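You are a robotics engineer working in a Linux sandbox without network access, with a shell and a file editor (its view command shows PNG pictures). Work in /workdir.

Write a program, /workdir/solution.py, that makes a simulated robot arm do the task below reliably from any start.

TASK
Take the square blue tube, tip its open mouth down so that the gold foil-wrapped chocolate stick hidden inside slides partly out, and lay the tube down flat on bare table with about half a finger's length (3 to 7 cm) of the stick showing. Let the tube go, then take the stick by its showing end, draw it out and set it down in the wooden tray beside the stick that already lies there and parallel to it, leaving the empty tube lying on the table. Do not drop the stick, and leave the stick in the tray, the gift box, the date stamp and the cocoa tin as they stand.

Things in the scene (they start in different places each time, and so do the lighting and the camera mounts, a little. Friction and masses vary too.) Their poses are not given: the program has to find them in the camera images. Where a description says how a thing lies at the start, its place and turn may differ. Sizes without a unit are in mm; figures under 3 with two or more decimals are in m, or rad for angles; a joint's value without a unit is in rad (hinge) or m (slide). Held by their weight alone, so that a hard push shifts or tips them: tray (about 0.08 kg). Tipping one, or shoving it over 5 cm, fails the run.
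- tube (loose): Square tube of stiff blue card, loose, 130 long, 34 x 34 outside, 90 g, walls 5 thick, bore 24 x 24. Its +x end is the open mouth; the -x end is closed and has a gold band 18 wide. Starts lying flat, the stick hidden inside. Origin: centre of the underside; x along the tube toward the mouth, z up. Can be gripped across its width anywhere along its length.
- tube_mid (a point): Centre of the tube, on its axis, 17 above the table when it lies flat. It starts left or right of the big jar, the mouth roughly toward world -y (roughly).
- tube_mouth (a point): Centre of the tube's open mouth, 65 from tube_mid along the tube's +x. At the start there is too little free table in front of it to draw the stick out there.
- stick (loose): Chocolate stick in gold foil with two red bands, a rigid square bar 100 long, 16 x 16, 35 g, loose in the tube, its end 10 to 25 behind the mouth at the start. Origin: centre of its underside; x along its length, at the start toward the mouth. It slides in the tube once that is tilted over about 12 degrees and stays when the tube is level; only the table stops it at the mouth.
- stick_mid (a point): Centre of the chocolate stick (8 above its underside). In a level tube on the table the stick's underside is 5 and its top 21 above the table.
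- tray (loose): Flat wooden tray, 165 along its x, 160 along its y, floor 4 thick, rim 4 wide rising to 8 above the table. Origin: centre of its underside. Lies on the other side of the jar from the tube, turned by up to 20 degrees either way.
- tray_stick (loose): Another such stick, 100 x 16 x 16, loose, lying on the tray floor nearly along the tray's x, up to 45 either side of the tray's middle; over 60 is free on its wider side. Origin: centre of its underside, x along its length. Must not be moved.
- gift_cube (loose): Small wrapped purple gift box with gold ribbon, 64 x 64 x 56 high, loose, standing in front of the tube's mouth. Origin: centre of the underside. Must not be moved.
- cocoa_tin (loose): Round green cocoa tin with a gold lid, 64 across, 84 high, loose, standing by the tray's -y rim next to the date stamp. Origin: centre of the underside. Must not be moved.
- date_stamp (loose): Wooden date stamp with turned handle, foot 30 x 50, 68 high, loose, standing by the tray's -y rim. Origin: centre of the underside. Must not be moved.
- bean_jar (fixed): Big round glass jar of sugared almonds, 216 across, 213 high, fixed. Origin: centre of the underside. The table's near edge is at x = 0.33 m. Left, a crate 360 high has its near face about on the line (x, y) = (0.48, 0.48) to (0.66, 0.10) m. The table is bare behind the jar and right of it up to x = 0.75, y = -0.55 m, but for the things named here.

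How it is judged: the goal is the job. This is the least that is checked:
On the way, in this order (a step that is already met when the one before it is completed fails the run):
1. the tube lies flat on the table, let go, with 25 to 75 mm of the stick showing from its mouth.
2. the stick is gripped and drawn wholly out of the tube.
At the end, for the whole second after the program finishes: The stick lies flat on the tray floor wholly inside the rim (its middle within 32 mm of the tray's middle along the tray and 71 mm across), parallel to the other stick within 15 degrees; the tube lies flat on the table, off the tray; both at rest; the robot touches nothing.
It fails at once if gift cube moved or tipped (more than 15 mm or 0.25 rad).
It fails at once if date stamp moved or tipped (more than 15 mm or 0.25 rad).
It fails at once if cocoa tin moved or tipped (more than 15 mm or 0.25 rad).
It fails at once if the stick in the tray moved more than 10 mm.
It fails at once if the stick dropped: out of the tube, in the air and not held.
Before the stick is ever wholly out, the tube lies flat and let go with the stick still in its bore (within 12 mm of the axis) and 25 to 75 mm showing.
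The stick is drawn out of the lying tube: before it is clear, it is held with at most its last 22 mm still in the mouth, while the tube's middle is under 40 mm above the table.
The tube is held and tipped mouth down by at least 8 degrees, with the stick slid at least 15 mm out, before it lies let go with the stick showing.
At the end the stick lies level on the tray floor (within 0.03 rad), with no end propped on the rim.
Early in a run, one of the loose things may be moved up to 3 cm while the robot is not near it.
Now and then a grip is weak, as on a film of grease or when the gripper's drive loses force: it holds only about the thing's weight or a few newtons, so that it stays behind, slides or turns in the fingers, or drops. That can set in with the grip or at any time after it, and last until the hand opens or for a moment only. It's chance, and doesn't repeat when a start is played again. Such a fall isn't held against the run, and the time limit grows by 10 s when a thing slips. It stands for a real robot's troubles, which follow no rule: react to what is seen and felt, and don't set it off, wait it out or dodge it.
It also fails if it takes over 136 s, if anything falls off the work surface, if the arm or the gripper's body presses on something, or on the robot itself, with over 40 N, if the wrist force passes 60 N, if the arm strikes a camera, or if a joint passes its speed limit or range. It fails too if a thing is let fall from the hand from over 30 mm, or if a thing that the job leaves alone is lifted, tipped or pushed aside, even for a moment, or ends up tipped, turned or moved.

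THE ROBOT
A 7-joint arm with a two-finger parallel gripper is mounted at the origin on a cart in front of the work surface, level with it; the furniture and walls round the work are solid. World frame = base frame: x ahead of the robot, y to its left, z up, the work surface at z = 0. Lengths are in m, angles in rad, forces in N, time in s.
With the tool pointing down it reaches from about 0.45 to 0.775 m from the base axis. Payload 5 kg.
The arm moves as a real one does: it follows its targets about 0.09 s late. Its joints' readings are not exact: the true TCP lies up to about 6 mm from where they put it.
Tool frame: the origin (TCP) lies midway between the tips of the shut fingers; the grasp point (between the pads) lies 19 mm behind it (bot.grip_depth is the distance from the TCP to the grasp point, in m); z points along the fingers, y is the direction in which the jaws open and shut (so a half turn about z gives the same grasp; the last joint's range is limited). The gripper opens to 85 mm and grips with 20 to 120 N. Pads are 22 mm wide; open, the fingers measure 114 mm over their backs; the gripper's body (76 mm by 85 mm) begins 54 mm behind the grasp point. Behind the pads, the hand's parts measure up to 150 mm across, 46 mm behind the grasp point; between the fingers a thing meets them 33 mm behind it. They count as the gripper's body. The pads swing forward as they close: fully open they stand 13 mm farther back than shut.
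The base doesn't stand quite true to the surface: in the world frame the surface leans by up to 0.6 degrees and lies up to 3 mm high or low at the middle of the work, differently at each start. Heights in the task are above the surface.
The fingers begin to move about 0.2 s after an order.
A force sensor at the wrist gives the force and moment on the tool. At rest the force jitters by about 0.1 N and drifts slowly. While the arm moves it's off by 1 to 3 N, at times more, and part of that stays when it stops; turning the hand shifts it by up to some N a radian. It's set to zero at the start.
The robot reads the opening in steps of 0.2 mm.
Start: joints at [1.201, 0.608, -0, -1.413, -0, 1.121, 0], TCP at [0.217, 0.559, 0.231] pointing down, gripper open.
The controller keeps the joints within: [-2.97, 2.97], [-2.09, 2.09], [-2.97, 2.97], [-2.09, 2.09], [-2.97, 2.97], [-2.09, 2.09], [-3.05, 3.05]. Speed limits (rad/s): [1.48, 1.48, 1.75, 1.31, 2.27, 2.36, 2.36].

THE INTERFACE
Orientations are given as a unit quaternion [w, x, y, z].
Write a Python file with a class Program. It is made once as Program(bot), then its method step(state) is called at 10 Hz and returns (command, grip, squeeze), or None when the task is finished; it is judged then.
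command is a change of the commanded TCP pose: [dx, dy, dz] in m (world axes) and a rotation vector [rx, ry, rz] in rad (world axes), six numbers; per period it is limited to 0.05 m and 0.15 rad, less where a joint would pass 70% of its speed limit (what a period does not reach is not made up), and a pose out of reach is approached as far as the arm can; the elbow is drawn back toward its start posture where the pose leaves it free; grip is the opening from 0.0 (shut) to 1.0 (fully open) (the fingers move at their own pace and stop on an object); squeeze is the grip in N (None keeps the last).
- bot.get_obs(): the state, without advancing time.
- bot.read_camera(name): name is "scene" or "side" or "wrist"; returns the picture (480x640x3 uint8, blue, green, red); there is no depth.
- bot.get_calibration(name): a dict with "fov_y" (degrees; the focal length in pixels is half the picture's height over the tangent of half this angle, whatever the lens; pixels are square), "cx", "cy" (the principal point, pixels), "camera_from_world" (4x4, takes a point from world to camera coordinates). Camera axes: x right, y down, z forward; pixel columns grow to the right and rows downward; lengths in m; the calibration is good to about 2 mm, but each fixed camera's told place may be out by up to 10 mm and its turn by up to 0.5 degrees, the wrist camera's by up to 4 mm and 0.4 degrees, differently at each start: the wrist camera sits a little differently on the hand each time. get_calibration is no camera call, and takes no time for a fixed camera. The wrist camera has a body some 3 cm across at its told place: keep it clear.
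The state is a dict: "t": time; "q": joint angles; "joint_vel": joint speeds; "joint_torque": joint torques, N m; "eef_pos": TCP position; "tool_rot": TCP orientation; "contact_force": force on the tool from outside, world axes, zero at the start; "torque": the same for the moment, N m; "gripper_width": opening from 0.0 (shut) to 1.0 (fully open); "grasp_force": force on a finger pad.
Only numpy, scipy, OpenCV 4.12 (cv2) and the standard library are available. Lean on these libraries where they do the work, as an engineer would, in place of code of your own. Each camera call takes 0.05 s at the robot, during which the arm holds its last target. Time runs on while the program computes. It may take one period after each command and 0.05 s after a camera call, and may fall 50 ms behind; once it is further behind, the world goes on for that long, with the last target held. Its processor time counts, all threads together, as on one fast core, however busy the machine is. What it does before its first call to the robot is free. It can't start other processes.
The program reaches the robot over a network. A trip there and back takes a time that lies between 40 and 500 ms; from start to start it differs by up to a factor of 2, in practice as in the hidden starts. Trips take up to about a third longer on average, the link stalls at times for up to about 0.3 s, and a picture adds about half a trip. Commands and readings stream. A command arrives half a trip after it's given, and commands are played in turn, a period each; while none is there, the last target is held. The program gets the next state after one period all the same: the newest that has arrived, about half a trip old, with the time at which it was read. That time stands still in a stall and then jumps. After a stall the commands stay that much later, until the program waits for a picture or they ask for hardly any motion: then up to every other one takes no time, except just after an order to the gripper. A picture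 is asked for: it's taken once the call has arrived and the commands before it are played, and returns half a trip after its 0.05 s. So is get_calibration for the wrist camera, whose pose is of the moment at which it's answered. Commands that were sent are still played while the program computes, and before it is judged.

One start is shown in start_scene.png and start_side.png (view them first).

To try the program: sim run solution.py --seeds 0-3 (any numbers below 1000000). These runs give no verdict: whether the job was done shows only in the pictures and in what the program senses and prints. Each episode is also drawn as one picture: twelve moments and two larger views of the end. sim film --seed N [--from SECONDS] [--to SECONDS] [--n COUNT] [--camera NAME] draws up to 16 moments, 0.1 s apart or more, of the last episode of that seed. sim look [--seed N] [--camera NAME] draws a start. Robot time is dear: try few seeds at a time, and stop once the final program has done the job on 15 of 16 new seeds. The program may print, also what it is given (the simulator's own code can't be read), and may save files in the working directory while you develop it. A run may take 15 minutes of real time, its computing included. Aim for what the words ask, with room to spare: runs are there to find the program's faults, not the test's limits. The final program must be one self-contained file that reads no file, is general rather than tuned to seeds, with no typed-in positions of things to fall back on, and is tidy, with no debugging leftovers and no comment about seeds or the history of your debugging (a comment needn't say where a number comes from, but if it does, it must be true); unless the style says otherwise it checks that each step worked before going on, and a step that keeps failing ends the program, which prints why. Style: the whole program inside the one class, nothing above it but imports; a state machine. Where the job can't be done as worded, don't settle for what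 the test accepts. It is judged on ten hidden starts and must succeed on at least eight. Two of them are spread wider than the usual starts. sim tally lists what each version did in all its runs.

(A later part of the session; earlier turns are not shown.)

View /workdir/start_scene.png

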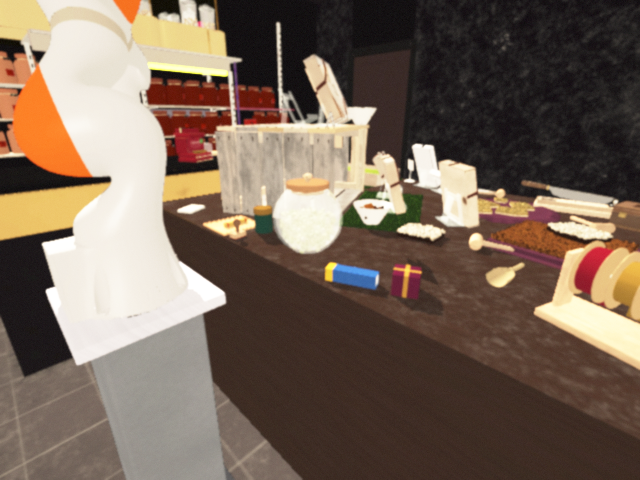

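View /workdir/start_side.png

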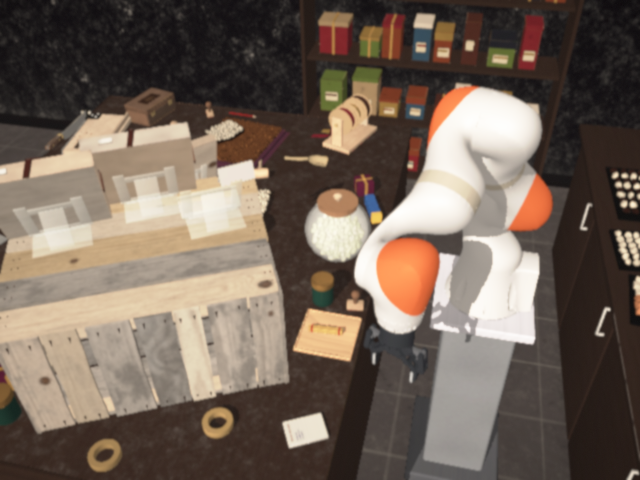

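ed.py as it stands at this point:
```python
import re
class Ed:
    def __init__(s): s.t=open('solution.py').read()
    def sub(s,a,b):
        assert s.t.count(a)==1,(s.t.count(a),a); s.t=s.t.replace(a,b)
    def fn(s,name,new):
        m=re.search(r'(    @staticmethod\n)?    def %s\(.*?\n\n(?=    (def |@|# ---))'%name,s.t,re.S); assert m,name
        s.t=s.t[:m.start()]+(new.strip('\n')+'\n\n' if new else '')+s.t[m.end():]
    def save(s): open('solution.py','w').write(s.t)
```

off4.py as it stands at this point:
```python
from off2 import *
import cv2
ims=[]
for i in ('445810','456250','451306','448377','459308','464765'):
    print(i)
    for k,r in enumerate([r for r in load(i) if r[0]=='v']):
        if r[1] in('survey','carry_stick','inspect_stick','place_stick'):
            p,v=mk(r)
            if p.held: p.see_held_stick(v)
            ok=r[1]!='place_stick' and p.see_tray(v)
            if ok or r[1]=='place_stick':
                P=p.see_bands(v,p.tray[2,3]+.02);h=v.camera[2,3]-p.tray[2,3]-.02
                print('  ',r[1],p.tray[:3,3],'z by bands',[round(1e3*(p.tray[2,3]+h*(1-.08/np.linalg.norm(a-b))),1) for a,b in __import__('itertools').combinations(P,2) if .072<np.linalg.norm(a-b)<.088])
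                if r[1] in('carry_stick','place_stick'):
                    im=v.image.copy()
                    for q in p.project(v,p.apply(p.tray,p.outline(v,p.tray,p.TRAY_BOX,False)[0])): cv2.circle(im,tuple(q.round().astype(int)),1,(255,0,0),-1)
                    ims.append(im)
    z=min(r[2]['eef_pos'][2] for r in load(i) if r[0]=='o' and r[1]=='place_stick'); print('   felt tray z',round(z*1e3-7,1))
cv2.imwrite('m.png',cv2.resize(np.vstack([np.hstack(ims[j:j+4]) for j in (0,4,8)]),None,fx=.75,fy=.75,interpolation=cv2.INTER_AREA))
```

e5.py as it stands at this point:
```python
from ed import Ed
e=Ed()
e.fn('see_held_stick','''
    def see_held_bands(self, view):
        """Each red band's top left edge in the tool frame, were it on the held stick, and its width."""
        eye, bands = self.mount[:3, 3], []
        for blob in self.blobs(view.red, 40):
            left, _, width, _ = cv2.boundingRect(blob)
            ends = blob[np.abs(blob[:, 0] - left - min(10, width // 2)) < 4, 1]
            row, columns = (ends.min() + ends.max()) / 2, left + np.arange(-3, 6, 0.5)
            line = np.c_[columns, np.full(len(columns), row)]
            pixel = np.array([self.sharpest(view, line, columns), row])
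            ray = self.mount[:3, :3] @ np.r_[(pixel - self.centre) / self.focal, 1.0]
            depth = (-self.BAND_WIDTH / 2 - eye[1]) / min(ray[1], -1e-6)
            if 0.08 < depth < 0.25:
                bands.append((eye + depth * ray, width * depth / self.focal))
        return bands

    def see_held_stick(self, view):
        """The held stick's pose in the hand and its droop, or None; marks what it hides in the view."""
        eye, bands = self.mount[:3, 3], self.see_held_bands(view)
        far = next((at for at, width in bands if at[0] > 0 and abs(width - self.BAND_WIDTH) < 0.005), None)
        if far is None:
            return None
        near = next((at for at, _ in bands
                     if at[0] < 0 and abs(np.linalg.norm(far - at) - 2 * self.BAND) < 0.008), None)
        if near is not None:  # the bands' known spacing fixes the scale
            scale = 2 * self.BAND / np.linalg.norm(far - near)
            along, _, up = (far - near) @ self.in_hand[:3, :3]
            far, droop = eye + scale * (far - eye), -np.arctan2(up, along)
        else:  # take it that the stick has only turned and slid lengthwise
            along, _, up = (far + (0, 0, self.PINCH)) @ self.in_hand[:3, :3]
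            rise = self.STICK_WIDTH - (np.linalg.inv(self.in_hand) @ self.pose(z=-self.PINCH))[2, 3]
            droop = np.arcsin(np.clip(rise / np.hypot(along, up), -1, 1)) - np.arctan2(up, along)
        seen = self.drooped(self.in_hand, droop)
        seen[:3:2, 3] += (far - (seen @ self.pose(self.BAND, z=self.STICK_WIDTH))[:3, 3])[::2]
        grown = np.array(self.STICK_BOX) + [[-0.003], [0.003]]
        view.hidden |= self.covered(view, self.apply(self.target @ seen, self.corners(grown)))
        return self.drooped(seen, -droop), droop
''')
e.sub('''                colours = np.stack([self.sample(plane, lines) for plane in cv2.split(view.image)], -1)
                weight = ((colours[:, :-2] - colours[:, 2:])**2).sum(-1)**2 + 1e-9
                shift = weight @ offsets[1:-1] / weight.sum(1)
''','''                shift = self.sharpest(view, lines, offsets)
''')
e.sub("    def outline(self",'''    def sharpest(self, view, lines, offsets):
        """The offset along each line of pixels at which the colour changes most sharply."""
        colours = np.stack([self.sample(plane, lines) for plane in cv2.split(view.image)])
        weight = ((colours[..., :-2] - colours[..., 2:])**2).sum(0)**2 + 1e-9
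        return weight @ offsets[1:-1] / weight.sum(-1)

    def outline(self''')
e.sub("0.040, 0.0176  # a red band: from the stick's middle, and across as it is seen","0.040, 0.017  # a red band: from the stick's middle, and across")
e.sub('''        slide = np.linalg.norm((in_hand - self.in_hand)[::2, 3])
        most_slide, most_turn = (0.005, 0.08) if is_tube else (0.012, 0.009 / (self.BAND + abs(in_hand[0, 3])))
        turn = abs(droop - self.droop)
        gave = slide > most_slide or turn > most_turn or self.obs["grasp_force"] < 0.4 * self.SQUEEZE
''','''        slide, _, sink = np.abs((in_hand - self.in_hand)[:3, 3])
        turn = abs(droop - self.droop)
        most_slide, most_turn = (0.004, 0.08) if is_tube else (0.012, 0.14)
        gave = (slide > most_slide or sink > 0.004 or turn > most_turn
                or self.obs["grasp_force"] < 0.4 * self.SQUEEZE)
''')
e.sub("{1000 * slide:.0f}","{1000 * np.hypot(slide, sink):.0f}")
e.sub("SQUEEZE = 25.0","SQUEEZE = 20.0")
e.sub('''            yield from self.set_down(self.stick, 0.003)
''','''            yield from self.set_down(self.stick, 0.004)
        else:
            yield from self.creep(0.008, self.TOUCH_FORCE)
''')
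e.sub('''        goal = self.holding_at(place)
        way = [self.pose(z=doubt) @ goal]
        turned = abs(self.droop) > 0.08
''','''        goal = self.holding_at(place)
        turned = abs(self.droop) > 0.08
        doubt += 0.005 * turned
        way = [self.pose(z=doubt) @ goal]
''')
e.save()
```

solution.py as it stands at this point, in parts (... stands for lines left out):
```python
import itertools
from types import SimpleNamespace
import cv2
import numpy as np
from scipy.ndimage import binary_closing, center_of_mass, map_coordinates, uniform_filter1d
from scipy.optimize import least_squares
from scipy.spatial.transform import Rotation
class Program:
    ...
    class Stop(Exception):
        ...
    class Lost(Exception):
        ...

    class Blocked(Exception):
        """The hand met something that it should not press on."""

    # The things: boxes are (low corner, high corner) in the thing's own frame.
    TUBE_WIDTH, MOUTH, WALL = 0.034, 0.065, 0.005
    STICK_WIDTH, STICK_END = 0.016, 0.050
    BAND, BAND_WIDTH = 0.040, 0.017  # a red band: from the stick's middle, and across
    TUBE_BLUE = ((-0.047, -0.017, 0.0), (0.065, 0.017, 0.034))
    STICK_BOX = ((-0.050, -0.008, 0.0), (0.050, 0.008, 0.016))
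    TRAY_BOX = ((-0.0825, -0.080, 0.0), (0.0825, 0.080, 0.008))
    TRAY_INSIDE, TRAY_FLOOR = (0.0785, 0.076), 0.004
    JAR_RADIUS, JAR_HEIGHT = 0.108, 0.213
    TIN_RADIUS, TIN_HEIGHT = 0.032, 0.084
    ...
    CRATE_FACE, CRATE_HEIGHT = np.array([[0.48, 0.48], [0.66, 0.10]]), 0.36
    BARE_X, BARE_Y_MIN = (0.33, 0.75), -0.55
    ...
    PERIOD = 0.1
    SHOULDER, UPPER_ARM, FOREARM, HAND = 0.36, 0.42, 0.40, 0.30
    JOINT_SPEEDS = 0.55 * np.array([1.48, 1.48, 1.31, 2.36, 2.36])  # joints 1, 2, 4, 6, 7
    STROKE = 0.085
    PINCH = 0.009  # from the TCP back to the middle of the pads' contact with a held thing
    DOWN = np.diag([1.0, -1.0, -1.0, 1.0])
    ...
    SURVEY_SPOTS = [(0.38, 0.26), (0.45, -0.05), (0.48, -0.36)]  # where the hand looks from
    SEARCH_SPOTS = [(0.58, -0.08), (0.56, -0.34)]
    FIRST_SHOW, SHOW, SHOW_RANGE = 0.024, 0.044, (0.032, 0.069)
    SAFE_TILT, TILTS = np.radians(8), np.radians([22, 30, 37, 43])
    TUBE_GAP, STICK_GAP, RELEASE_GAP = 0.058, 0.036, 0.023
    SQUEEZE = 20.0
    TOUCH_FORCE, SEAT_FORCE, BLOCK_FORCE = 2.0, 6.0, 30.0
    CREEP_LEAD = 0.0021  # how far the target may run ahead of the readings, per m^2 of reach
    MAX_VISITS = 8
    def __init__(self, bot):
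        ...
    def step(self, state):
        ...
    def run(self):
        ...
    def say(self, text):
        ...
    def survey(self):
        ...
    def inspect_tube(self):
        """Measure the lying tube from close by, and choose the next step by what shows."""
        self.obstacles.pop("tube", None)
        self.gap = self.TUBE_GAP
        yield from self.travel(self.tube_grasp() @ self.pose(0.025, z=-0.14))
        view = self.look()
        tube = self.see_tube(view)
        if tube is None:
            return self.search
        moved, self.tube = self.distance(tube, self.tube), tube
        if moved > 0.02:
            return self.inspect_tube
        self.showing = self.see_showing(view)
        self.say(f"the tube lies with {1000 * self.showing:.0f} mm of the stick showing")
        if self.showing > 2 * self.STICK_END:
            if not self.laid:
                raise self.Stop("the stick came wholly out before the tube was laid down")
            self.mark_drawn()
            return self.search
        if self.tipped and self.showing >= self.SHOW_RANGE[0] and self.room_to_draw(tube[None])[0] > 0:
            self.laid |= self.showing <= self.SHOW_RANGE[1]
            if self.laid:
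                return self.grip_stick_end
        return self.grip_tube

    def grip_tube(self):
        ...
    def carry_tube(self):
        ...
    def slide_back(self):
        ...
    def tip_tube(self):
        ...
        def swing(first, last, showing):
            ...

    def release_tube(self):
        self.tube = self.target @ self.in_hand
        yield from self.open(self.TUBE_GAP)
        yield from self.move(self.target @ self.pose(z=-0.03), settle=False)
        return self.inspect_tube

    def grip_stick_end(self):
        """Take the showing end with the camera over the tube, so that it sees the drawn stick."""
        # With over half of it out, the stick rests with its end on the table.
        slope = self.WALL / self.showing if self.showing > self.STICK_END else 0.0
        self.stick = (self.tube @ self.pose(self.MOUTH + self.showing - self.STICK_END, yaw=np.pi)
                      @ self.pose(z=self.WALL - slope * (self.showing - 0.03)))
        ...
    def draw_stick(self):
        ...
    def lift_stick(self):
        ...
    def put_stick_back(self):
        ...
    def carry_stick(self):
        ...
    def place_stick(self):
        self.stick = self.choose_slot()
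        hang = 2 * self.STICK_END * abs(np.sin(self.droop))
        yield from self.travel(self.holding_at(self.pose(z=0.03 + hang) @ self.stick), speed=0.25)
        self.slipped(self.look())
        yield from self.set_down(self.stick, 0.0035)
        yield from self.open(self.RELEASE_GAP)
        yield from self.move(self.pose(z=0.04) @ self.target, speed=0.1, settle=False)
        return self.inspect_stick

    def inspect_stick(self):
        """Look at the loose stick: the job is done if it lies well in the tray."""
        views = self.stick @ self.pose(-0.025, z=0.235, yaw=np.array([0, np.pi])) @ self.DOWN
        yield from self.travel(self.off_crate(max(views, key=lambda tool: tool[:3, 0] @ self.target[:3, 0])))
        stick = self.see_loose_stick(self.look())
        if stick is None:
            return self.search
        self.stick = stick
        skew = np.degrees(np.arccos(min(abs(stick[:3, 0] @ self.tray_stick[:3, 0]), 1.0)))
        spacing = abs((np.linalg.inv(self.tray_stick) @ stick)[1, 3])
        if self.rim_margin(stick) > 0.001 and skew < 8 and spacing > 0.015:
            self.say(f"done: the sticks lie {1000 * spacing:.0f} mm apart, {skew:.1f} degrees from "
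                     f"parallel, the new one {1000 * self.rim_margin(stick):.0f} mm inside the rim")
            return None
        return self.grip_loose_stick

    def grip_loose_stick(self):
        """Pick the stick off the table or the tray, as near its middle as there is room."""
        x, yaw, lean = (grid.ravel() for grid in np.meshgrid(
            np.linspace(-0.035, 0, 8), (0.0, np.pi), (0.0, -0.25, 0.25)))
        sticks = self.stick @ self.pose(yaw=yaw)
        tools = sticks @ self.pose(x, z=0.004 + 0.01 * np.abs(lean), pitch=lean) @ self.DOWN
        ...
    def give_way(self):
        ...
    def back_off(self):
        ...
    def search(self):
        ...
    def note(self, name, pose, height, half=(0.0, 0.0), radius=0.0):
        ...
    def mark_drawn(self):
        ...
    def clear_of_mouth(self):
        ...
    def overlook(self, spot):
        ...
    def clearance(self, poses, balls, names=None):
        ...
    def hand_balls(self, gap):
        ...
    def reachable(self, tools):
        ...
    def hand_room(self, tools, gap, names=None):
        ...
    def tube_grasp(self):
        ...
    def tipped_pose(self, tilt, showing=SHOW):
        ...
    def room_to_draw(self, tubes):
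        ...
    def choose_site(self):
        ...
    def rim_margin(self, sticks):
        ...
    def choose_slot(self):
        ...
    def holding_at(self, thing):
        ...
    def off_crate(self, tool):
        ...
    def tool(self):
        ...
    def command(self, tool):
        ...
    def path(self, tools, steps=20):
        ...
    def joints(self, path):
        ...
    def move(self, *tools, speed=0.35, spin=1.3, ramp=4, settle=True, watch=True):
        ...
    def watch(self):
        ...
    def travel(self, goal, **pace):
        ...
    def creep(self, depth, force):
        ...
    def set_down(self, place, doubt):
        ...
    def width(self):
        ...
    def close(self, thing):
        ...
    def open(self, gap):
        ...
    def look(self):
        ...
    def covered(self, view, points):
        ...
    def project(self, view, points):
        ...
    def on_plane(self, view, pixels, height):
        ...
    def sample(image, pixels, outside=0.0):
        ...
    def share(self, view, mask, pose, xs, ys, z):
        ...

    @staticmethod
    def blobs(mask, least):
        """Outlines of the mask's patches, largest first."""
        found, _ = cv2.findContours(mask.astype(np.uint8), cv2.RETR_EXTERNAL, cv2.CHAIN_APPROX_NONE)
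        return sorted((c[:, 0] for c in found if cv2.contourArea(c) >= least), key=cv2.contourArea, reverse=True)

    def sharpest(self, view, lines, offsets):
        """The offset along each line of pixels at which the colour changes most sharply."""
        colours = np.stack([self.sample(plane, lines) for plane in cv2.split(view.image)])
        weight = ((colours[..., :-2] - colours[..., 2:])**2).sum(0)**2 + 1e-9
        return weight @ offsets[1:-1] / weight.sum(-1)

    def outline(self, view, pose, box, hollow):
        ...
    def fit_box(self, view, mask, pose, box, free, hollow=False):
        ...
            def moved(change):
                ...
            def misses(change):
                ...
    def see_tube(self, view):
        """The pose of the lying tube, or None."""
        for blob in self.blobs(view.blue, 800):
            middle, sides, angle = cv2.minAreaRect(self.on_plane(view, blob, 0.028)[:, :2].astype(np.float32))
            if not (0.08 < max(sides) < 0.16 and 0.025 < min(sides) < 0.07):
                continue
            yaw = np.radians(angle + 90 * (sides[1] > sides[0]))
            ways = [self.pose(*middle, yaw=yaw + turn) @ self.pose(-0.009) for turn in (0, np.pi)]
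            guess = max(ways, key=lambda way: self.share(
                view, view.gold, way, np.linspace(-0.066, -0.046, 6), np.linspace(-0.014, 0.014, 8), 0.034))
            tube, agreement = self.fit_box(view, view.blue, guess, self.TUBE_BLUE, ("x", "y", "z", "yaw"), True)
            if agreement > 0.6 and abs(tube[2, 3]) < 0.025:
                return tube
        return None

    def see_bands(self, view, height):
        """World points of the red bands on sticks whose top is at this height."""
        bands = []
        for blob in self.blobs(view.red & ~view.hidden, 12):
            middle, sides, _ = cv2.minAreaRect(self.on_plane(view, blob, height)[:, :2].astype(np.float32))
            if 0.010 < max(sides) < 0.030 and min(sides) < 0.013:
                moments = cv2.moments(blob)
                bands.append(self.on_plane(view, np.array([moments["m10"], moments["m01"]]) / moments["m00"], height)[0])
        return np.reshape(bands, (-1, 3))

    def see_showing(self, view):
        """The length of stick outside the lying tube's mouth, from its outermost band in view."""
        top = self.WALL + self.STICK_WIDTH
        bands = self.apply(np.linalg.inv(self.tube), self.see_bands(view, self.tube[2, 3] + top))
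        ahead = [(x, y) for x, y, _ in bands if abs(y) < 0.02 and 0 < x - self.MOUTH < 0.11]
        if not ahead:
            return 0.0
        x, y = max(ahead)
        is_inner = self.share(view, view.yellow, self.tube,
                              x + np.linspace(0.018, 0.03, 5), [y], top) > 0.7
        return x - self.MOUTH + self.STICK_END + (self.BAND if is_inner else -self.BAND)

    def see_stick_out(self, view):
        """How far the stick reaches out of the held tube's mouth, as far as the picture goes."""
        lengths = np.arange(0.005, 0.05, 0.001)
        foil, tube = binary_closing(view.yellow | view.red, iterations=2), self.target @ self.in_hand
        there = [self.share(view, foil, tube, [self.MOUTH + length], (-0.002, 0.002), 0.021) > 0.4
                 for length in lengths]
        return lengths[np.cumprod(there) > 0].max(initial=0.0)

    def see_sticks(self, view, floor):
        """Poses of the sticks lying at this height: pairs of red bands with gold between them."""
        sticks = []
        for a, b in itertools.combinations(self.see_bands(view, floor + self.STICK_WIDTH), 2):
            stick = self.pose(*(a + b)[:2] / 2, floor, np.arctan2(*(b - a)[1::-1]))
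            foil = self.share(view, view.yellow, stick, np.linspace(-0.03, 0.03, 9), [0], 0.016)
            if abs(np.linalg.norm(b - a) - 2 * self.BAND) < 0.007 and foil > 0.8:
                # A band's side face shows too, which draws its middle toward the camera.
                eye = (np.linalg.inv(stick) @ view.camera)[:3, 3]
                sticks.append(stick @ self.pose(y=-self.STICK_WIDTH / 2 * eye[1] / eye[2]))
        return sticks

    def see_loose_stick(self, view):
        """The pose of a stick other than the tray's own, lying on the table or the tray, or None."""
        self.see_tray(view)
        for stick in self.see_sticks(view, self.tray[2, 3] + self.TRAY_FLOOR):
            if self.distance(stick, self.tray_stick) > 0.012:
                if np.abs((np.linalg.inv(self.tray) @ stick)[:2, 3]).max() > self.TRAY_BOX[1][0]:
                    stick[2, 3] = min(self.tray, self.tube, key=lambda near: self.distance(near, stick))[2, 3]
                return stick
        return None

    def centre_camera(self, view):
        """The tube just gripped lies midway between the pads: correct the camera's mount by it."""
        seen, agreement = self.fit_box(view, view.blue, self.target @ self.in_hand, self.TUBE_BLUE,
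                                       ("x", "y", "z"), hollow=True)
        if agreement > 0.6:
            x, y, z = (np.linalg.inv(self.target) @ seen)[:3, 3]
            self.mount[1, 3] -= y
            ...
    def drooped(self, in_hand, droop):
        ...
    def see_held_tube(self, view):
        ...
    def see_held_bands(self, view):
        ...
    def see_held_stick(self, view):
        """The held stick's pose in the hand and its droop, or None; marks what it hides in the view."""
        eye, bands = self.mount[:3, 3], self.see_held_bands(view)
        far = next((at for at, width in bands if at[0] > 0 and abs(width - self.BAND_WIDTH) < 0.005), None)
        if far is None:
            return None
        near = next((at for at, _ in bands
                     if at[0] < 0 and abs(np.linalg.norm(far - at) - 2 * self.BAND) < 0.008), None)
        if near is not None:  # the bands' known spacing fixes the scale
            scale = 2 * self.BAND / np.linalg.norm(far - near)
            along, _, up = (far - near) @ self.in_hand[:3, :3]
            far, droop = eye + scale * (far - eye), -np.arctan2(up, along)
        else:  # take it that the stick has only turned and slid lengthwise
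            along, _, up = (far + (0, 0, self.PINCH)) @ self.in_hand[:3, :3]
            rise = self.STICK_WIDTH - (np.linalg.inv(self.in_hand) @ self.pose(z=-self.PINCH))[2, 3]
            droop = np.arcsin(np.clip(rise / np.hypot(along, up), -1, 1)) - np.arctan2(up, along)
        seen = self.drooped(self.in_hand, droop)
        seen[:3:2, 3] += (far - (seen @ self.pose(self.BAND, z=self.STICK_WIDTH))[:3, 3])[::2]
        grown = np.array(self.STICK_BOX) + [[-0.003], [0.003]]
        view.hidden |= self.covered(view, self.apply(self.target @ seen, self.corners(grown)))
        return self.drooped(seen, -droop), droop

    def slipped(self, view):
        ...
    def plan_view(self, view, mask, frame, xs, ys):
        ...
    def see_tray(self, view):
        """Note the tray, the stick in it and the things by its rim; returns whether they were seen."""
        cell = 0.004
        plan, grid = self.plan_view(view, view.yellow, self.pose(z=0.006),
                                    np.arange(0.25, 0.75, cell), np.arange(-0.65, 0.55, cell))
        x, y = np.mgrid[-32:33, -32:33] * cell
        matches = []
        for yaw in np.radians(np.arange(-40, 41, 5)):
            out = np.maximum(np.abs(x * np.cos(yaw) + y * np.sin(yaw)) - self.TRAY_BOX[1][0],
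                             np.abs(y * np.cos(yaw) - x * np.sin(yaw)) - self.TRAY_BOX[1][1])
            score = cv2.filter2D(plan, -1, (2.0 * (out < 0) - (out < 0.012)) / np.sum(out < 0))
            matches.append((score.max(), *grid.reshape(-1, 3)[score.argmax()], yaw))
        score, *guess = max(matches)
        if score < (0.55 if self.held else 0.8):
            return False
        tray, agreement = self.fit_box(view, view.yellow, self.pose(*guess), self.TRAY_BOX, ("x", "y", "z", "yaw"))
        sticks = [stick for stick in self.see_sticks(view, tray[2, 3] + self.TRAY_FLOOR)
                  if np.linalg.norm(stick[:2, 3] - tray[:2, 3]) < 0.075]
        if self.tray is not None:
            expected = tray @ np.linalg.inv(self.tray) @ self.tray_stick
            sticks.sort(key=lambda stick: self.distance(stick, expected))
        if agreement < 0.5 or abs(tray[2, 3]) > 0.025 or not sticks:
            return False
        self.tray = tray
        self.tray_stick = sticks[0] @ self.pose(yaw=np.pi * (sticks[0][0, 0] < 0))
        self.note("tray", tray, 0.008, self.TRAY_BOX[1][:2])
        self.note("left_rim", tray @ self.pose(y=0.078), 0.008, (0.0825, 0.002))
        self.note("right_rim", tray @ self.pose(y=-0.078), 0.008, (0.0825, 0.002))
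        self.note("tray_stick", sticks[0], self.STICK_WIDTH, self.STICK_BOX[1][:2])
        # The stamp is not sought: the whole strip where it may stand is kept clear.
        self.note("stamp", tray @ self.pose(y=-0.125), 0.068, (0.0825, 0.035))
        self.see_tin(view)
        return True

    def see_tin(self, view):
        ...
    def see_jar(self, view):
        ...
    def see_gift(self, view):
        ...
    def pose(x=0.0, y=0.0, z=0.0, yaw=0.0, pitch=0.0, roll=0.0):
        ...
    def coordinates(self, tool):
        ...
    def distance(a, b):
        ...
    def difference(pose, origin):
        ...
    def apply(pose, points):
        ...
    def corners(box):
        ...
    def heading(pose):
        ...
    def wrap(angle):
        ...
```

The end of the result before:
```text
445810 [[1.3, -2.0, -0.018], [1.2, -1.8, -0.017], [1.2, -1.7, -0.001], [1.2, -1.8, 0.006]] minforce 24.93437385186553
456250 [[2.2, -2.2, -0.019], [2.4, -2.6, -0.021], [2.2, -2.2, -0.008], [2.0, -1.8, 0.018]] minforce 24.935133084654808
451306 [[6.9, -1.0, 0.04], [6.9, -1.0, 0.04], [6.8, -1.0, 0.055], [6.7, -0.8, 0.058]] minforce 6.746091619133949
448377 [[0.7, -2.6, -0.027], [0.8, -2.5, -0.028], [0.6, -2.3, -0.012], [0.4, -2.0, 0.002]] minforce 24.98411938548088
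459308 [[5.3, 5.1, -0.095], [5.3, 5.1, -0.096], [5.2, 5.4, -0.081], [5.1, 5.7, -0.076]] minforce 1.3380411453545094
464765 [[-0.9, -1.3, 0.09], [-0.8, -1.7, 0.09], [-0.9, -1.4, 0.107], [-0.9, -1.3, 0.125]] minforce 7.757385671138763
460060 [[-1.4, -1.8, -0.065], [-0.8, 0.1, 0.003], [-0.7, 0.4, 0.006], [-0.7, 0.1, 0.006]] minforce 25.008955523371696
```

```bash
cd /workdir; cat > e6.py <<'E'
from ed import Ed
e=Ed()
e.sub("BAND, BAND_WIDTH = 0.040, 0.017  # a red band: from the stick's middle, and across","BAND, BAND_WIDTH, BAND_TOP = 0.040, 0.017, 0.018  # a red band as it appears: x, width, height")
e.sub("rise = self.STICK_WIDTH - (np","rise = self.BAND_TOP - (np")
e.sub("self.pose(self.BAND, z=self.STICK_WIDTH)","self.pose(self.BAND, z=self.BAND_TOP)")
e.fn('see_bands','''
    def see_bands(self, view, height):
        """Poses, x along the stick, of the red bands on lying sticks whose top is at this height."""
        bands = []
        for blob in self.blobs(view.red & ~view.hidden, 12):
            _, length, width, yaw = self.footprint(view, blob, height)
            if 0.010 < length < 0.030 and width < 0.013:
                moments = cv2.moments(blob)
                middle = np.array([moments["m10"], moments["m01"]]) / moments["m00"]
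                bands.append(self.pose(*self.on_plane(view, middle, height)[0], yaw + np.pi / 2))
        return bands
''')
e.sub("    def sharpest(",'''    def footprint(self, view, blob, height):
        """Middle, length, width and direction of the least rectangle round a patch at this height."""
        middle, sides, angle = cv2.minAreaRect(self.on_plane(view, blob, height)[:, :2].astype(np.float32))
        return middle, max(sides), min(sides), np.radians(angle + 90 * (sides[1] > sides[0]))

    def sharpest(''')
e.sub('''            middle, sides, angle = cv2.minAreaRect(self.on_plane(view, blob, 0.028)[:, :2].astype(np.float32))
            if not (0.08 < max(sides) < 0.16 and 0.025 < min(sides) < 0.07):
                continue
            yaw = np.radians(angle + 90 * (sides[1] > sides[0]))
''','''            middle, length, width, yaw = self.footprint(view, blob, 0.028)
            if not (0.08 < length < 0.16 and 0.025 < width < 0.07):
                continue
''')
e.sub('''        bands = self.apply(np.linalg.inv(self.tube), self.see_bands(view, self.tube[2, 3] + top))
        ahead = [(x, y) for x, y, _ in bands if''','''        bands = [(np.linalg.inv(self.tube) @ band)[:2, 3] for band in self.see_bands(view, self.tube[2, 3] + top)]
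        ahead = [(x, y) for x, y in bands if''')
e.fn('see_sticks','''
    def see_sticks(self, view, floor):
        """Poses of the sticks lying at about this height: red bands in line, with foil between them."""
        pairs, eye = [], view.camera[:3, 3]
        bands = self.see_bands(view, floor + self.STICK_WIDTH)
        for i, j in itertools.combinations(range(len(bands)), 2):
            a, b = bands[i][:3, 3], bands[j][:3, 3]
            scale = 2 * self.BAND / np.linalg.norm(b - a)
            middle = eye + scale * ((a + b) / 2 - eye) - (0, 0, self.STICK_WIDTH)
            stick = self.pose(*middle, np.arctan2(b[1] - a[1], b[0] - a[0]))
            askew = np.mean([abs(bands[k][:3, 1] @ stick[:3, 0]) for k in (i, j)])
            foil = self.share(view, view.yellow, stick, np.linspace(-0.03, 0.03, 9), [0], self.STICK_WIDTH)
            if abs(scale - 1) < 0.07 and askew < 0.35 and foil > 0.8:
                # A band's side face shows too, which draws its middle toward the camera.
                _, aside, up = (np.linalg.inv(stick) @ view.camera)[:3, 3]
                stick = stick @ self.pose(y=-self.STICK_WIDTH / 2 * aside / up)
                pairs.append((askew + 3 * abs(scale - 1), {i, j}, stick))
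        sticks, used = [], set()
        for _, pair, stick in sorted(pairs, key=lambda entry: entry[0]):
            if not pair & used:
                used |= pair
                sticks.append(stick)
        return sticks
''')
e.sub('''                if np.abs((np.linalg.inv(self.tray) @ stick)[:2, 3]).max() > self.TRAY_BOX[1][0]:
                    stick[2, 3] = min(self.tray, self.tube, key=lambda near: self.distance(near, stick))[2, 3]
''','')
e.sub('''        self.tray = tray
''','''        tray[2, 3] = (tray[2, 3] + sticks[0][2, 3] - self.TRAY_FLOOR) / 2
        sticks[0][2, 3] = tray[2, 3] + self.TRAY_FLOOR
        self.tray = tray
''')
e.sub("self.set_down(self.stick, 0.0035)","self.set_down(self.stick, 0.003)")
e.sub("skew < 8 and spacing > 0.015","skew < 8 and spacing > 0.014")
e.save()
E
python3 e6.py; python3 off4.py | grep -v place | cut -c1-50 | head -12
cat >> devtail.py <<'E'
    weak=False
    def watch(s):
        w=s.held is not None and s.state not in('grip_stick_end','grip_loose_stick') and s.obs['grasp_force']<14 and s.width()<.035
        if w!=s.weak: print(f"       WEAK {w} t={s.obs['t']:.1f} g={s.obs['grasp_force']:.1f} {s.state}")
        s.weak=w; super().watch()
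E
cat > dev.sh <<'E'
cat solution.py devtail.py $2 > dev.py; sim run dev.py --seeds $1 > log.txt; cat log.txt >> all.txt; grep -v '^ *[0-9.]* > \(surv\|rel\|insp\|lift\|draw\|tip\|END\|carry\|place\|grip_stick_end\)\|drawn, pic\|printed:' log.txt | sed 's/(forces smoothed.*limit)//'
E
sh dev.sh 7,9-13 || true; head -3 log.txt
```

```text
445810
   survey [0.4307 0.2139 0.0009] z by bands []
   carry_stick [0.4321 0.2131 0.0005] z by bands [
   inspect_stick [0.4324 0.213  0.0014] z by bands
   felt tray z -0.0
456250
   survey [ 0.488  -0.4085  0.0029] z by bands []
   carry_stick [ 0.4873 -0.4104  0.0033] z by band
   inspect_stick [ 0.4877 -0.4102  0.0039] z by ba
   felt tray z 5.0
451306
   survey [0.4563 0.2456 0.0033] z by bands []
seed 7: ran (58.18 s, 0.41 s of it while the program computed)
  peaks : {'wrist_N': 26.55, 'joint_speed': 0.54}
    id 459308
    [  9.2 s] the tube lies with 0 mm of the stick showing
      9.2 > grip_tube [ 0.57  -0.366  0.146 -1.621  0.     0.   ]
         {'tray': [0.456, 0.255], 'tin': [0.527, 0.131], 'jar': [0.481, -0.095], 'gift': [0.568, -0.475]} site [ 0.69   -0.2     0.     -1.7802] [0.0629]
           held [0.1, -0.0, 0.2, -0.007] 20.3
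           held [0.1, 0.0, 0.2, -0.008] 20.3
           creep 2.6 of 4.6 in 1.6s
           held [0.1, 0.0, 0.1, -0.007] 22.3
           held [0.3, -0.0, 0.4, -0.009] 20.4
    [ 31.7 s] the tube lies with 44 mm of the stick showing
           held [0.4, 0.0, 1.1, -0.036] 23.3
           held [-0.1, 0.0, 0.2, -0.037] 23.3
           held [-0.2, 0.0, -0.1, -0.015] 23.3
           slot [0.    0.046] other [-0.0012 -0.0002] rim 0.0175 tray [0.4577 0.2527 0.0069] {'tin': 94, 'stamp': 72, 'tray_stick': 12, 'crate': 47}
           held [-0.1, 0.0, 0.6, 0.003] 23.3
           creep 3.8 of 3.0 in 3.8s
    [ 56.2 s] done: the sticks lie 45 mm apart, 0.0 degrees from parallel, the new one 18 mm inside the rim
seed 9: ran (77.03 s, 0.33 s of it while the program computed)
  peaks : {'wrist_N': 25.68, 'joint_speed': 0.55}
    id 445265
    [  8.6 s] the tube lies with 97 mm of the stick showing
      8.6 > grip_tube [ 0.531 -0.302  0.152 -1.35   0.     0.   ]
         {'tray': [0.456, 0.23], 'tin': [0.544, 0.122], 'jar': [0.485, -0.095], 'gift': [0.549, -0.406]} site [ 0.585 -0.26   0.    -2.618] [0.011]
           WEAK True t=12.3 g=11.8 grip_tube
           WEAK False t=12.8 g=25.1 grip_tube
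           held [-0.2, -0.0, 1.8, -0.046] 25.1
           held [-1.8, 0.0, 0.2, 0.059] 25.1
           creep 2.5 of 3.6 in 2.1s
           held [-3.4, -0.0, -1.5, 0.187] 27.6
    [ 21.1 s] the grip on the tube gave: slid 4 mm, turned 11 degrees, 28 N
    [ 23.9 s] the tube lies with 0 mm of the stick showing
      23.9 > grip_tube [ 0.534 -0.289  0.152 -2.618  0.     0.   ]
         {'tray': [0.456, 0.23], 'tin': [0.544, 0.122], 'jar': [0.485, -0.095], 'gift': [0.549, -0.406]} site [ 0.705  -0.18    0.     -1.7802] [0.0448]
           held [0.1, -0.0, 0.1, -0.004] 20.6
           held [0.2, -0.0, 0.2, -0.011] 20.6
           creep 4.7 of 4.3 in 2.3s
           held [0.2, -0.0, 0.2, -0.009] 22.2
           held [0.3, 0.0, 0.3, -0.009] 20.6
           held [0.2, 0.0, 0.2, -0.003] 20.6
    [ 49.7 s] the tube lies with 40 mm of the stick showing
           held [2.2, 0.0, -1.5, -0.04] 23.6
           held [-0.0, 0.0, 0.0, -0.039] 23.6
           held [-0.2, 0.0, -0.2, -0.031] 23.6
           slot [-0.004 -0.052] other [0.0067 0.0436] rim 0.0273 tray [0.4569 0.2312 0.0023] {'tin': 61, 'stamp': 28, 'tray_stick': 18, 'crate': 69}
           held [-0.1, 0.0, 0.3, -0.023] 23.6
           creep 4.3 of 3.0 in 4.6s
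    [ 75.1 s] done: the sticks lie 53 mm apart, 0.1 degrees from parallel, the new one 28 mm inside the rim
seed 10: ran (45.31 s, 0.19 s of it while the program computed)
  peaks : {'wrist_N': 5.6, 'joint_speed': 0.6}
    id 458387
    [ 12.5 s] the tube lies with 0 mm of the stick showing
      12.5 > grip_tube [ 0.413  0.221  0.15  -1.682  0.     0.   ]
         {'gift': [0.394, 0.117], 'jar': [0.481, -0.091], 'tray': [0.573, -0.424], 'tin': [0.657, -0.542]} site [ 0.705  -0.12    0.     -1.7802] [0.0293]
           WEAK True t=17.4 g=1.7 grip_tube
           held [0.2, 0.2, 19.4, -0.004] 1.7
    [ 18.5 s] the grip on the tube gave: slid 19 mm, turned 0 degrees, 2 N
           creep 17.0 of 3.0 in 23.2s
    [ 43.5 s] stopped in grip_tube: no surface was felt under the tube
seed 11: ran (59.02 s, 0.19 s of it while the program computed)
  peaks : {'wrist_N': 25.65, 'joint_speed': 0.6}
    id 436475
    [ 10.6 s] the tube lies with 0 mm of the stick showing
      10.6 > grip_tube [ 0.475  0.205  0.136 -1.96   0.     0.   ]
         {'gift': [0.445, 0.106], 'jar': [0.481, -0.095], 'tray': [0.539, -0.448], 'tin': [0.545, -0.585]} site [ 0.705  -0.16    0.     -1.7802] [0.0484]
           held [-0.1, -0.0, -0.1, 0.006] 20.0
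           held [-0.3, 0.0, -0.2, 0.012] 20.0
           creep 3.6 of 7.1 in 2.0s
           held [-0.3, 0.0, -0.2, 0.01] 21.8
           held [-0.1, 0.0, -0.1, 0.011] 20.1
    [ 35.7 s] the tube lies with 46 mm of the stick showing
           WEAK True t=41.9 g=12.5 draw_stick
           held [-4.9, 0.0, -0.5, -0.003] 12.2
           held [-0.0, 0.0, 0.0, -0.003] 12.2
           held [0.1, 0.0, -0.1, -0.002] 12.2
           slot [0.004 0.052] other [-0.0047 -0.0334] rim 0.0257 tray [ 0.539  -0.4477  0.0009] {'tin': 65, 'stamp': 49, 'tray_stick': 18, 'crate': 390}
           held [-0.2, 0.0, 0.3, 0.002] 12.2
           WEAK False t=53.9 g=14.4 place_stick
           WEAK True t=54.0 g=12.9 place_stick
           creep 3.8 of 3.0 in 2.5s
           WEAK False t=55.0 g=0.0 place_stick
    [ 57.1 s] done: the sticks lie 51 mm apart, 0.1 degrees from parallel, the new one 24 mm inside the rim
seed 12: ran (71.07 s, 0.26 s of it while the program computed)
  peaks : {'wrist_N': 27.83, 'joint_speed': 0.56}
    id 452648
    [ 10.9 s] the tube lies with 0 mm of the stick showing
      10.9 > grip_tube [ 0.444 -0.494  0.15  -1.901  0.     0.   ]
         {'tray': [0.437, 0.257], 'tin': [0.457, 0.109], 'jar': [0.485, -0.091], 'gift': [0.401, -0.595]} site [ 0.525  -0.34    0.     -1.9897] [0.0414]
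           held [0.1, -0.0, 0.3, -0.008] 20.2
           held [0.1, -0.0, 0.1, -0.001] 20.1
           creep 4.6 of 4.3 in 4.0s
           held [0.1, 0.0, 0.1, -0.003] 22.5
           held [0.2, -0.0, 0.3, -0.003] 20.1
    [ 39.4 s] the tube lies with 44 mm of the stick showing
           held [3.6, 0.0, -0.4, -0.016] 23.1
           held [0.0, 0.0, -0.0, -0.016] 23.1
           held [-0.2, 0.0, -0.2, -0.007] 23.2
           slot [-0.     0.048] other [-0.0051 -0.0075] rim 0.0236 tray [0.4385 0.2547 0.0036] {'tin': 105, 'stamp': 70, 'tray_stick': 14, 'crate': 52}
           held [-0.2, 0.0, 0.3, 0.003] 23.2
           creep 4.3 of 3.0 in 5.4s
    [ 68.8 s] done: the sticks lie 48 mm apart, 0.5 degrees from parallel, the new one 23 mm inside the rim
seed 13: ran (65.93 s, 0.24 s of it while the program computed)
  peaks : {'wrist_N': 28.13, 'joint_speed': 0.54}
    id 457263
    [  9.7 s] the tube lies with 0 mm of the stick showing
      9.7 > grip_tube [ 0.521 -0.356  0.149 -1.703  0.     0.   ]
         {'tray': [0.468, 0.211], 'tin': [0.472, 0.073], 'jar': [0.485, -0.099], 'gift': [0.518, -0.455]} site [ 0.705  -0.18    0.     -1.7802] [0.0897]
           held [-0.1, 0.0, -0.2, 0.006] 20.1
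           held [-0.1, 0.0, -0.2, 0.006] 20.1
           creep 4.9 of 5.1 in 3.0s
           held [-0.1, 0.0, -0.2, 0.006] 22.7
           held [-0.1, 0.0, -0.1, 0.009] 20.1
    [ 35.6 s] the tube lies with 44 mm of the stick showing
           WEAK True t=42.2 g=10.0 draw_stick
           WEAK False t=44.0 g=26.6 draw_stick
           held [1.5, 0.0, 0.6, 0.05] 26.6
           held [-0.0, 0.0, 0.0, 0.052] 26.6
           held [-0.0, 0.0, -0.2, 0.063] 26.7
           slot [ 0.    -0.048] other [-0.0012  0.0283] rim 0.0281 tray [0.4684 0.2129 0.0058] {'tin': 49, 'stamp': 17, 'tray_stick': 14, 'crate': 78}
           held [0.0, 0.0, 0.3, 0.064] 26.7
           creep 4.6 of 3.0 in 6.1s
    [ 63.9 s] done: the sticks lie 51 mm apart, 1.6 degrees from parallel, the new one 28 mm inside the rim
6 run
seed 7: ran (58.18 s, 0.41 s of it while the program computed)
  peaks (forces smoothed over 0.04 s; joint_speed as a share of its limit): {'wrist_N': 26.55, 'joint_speed': 0.54}
  printed:
```

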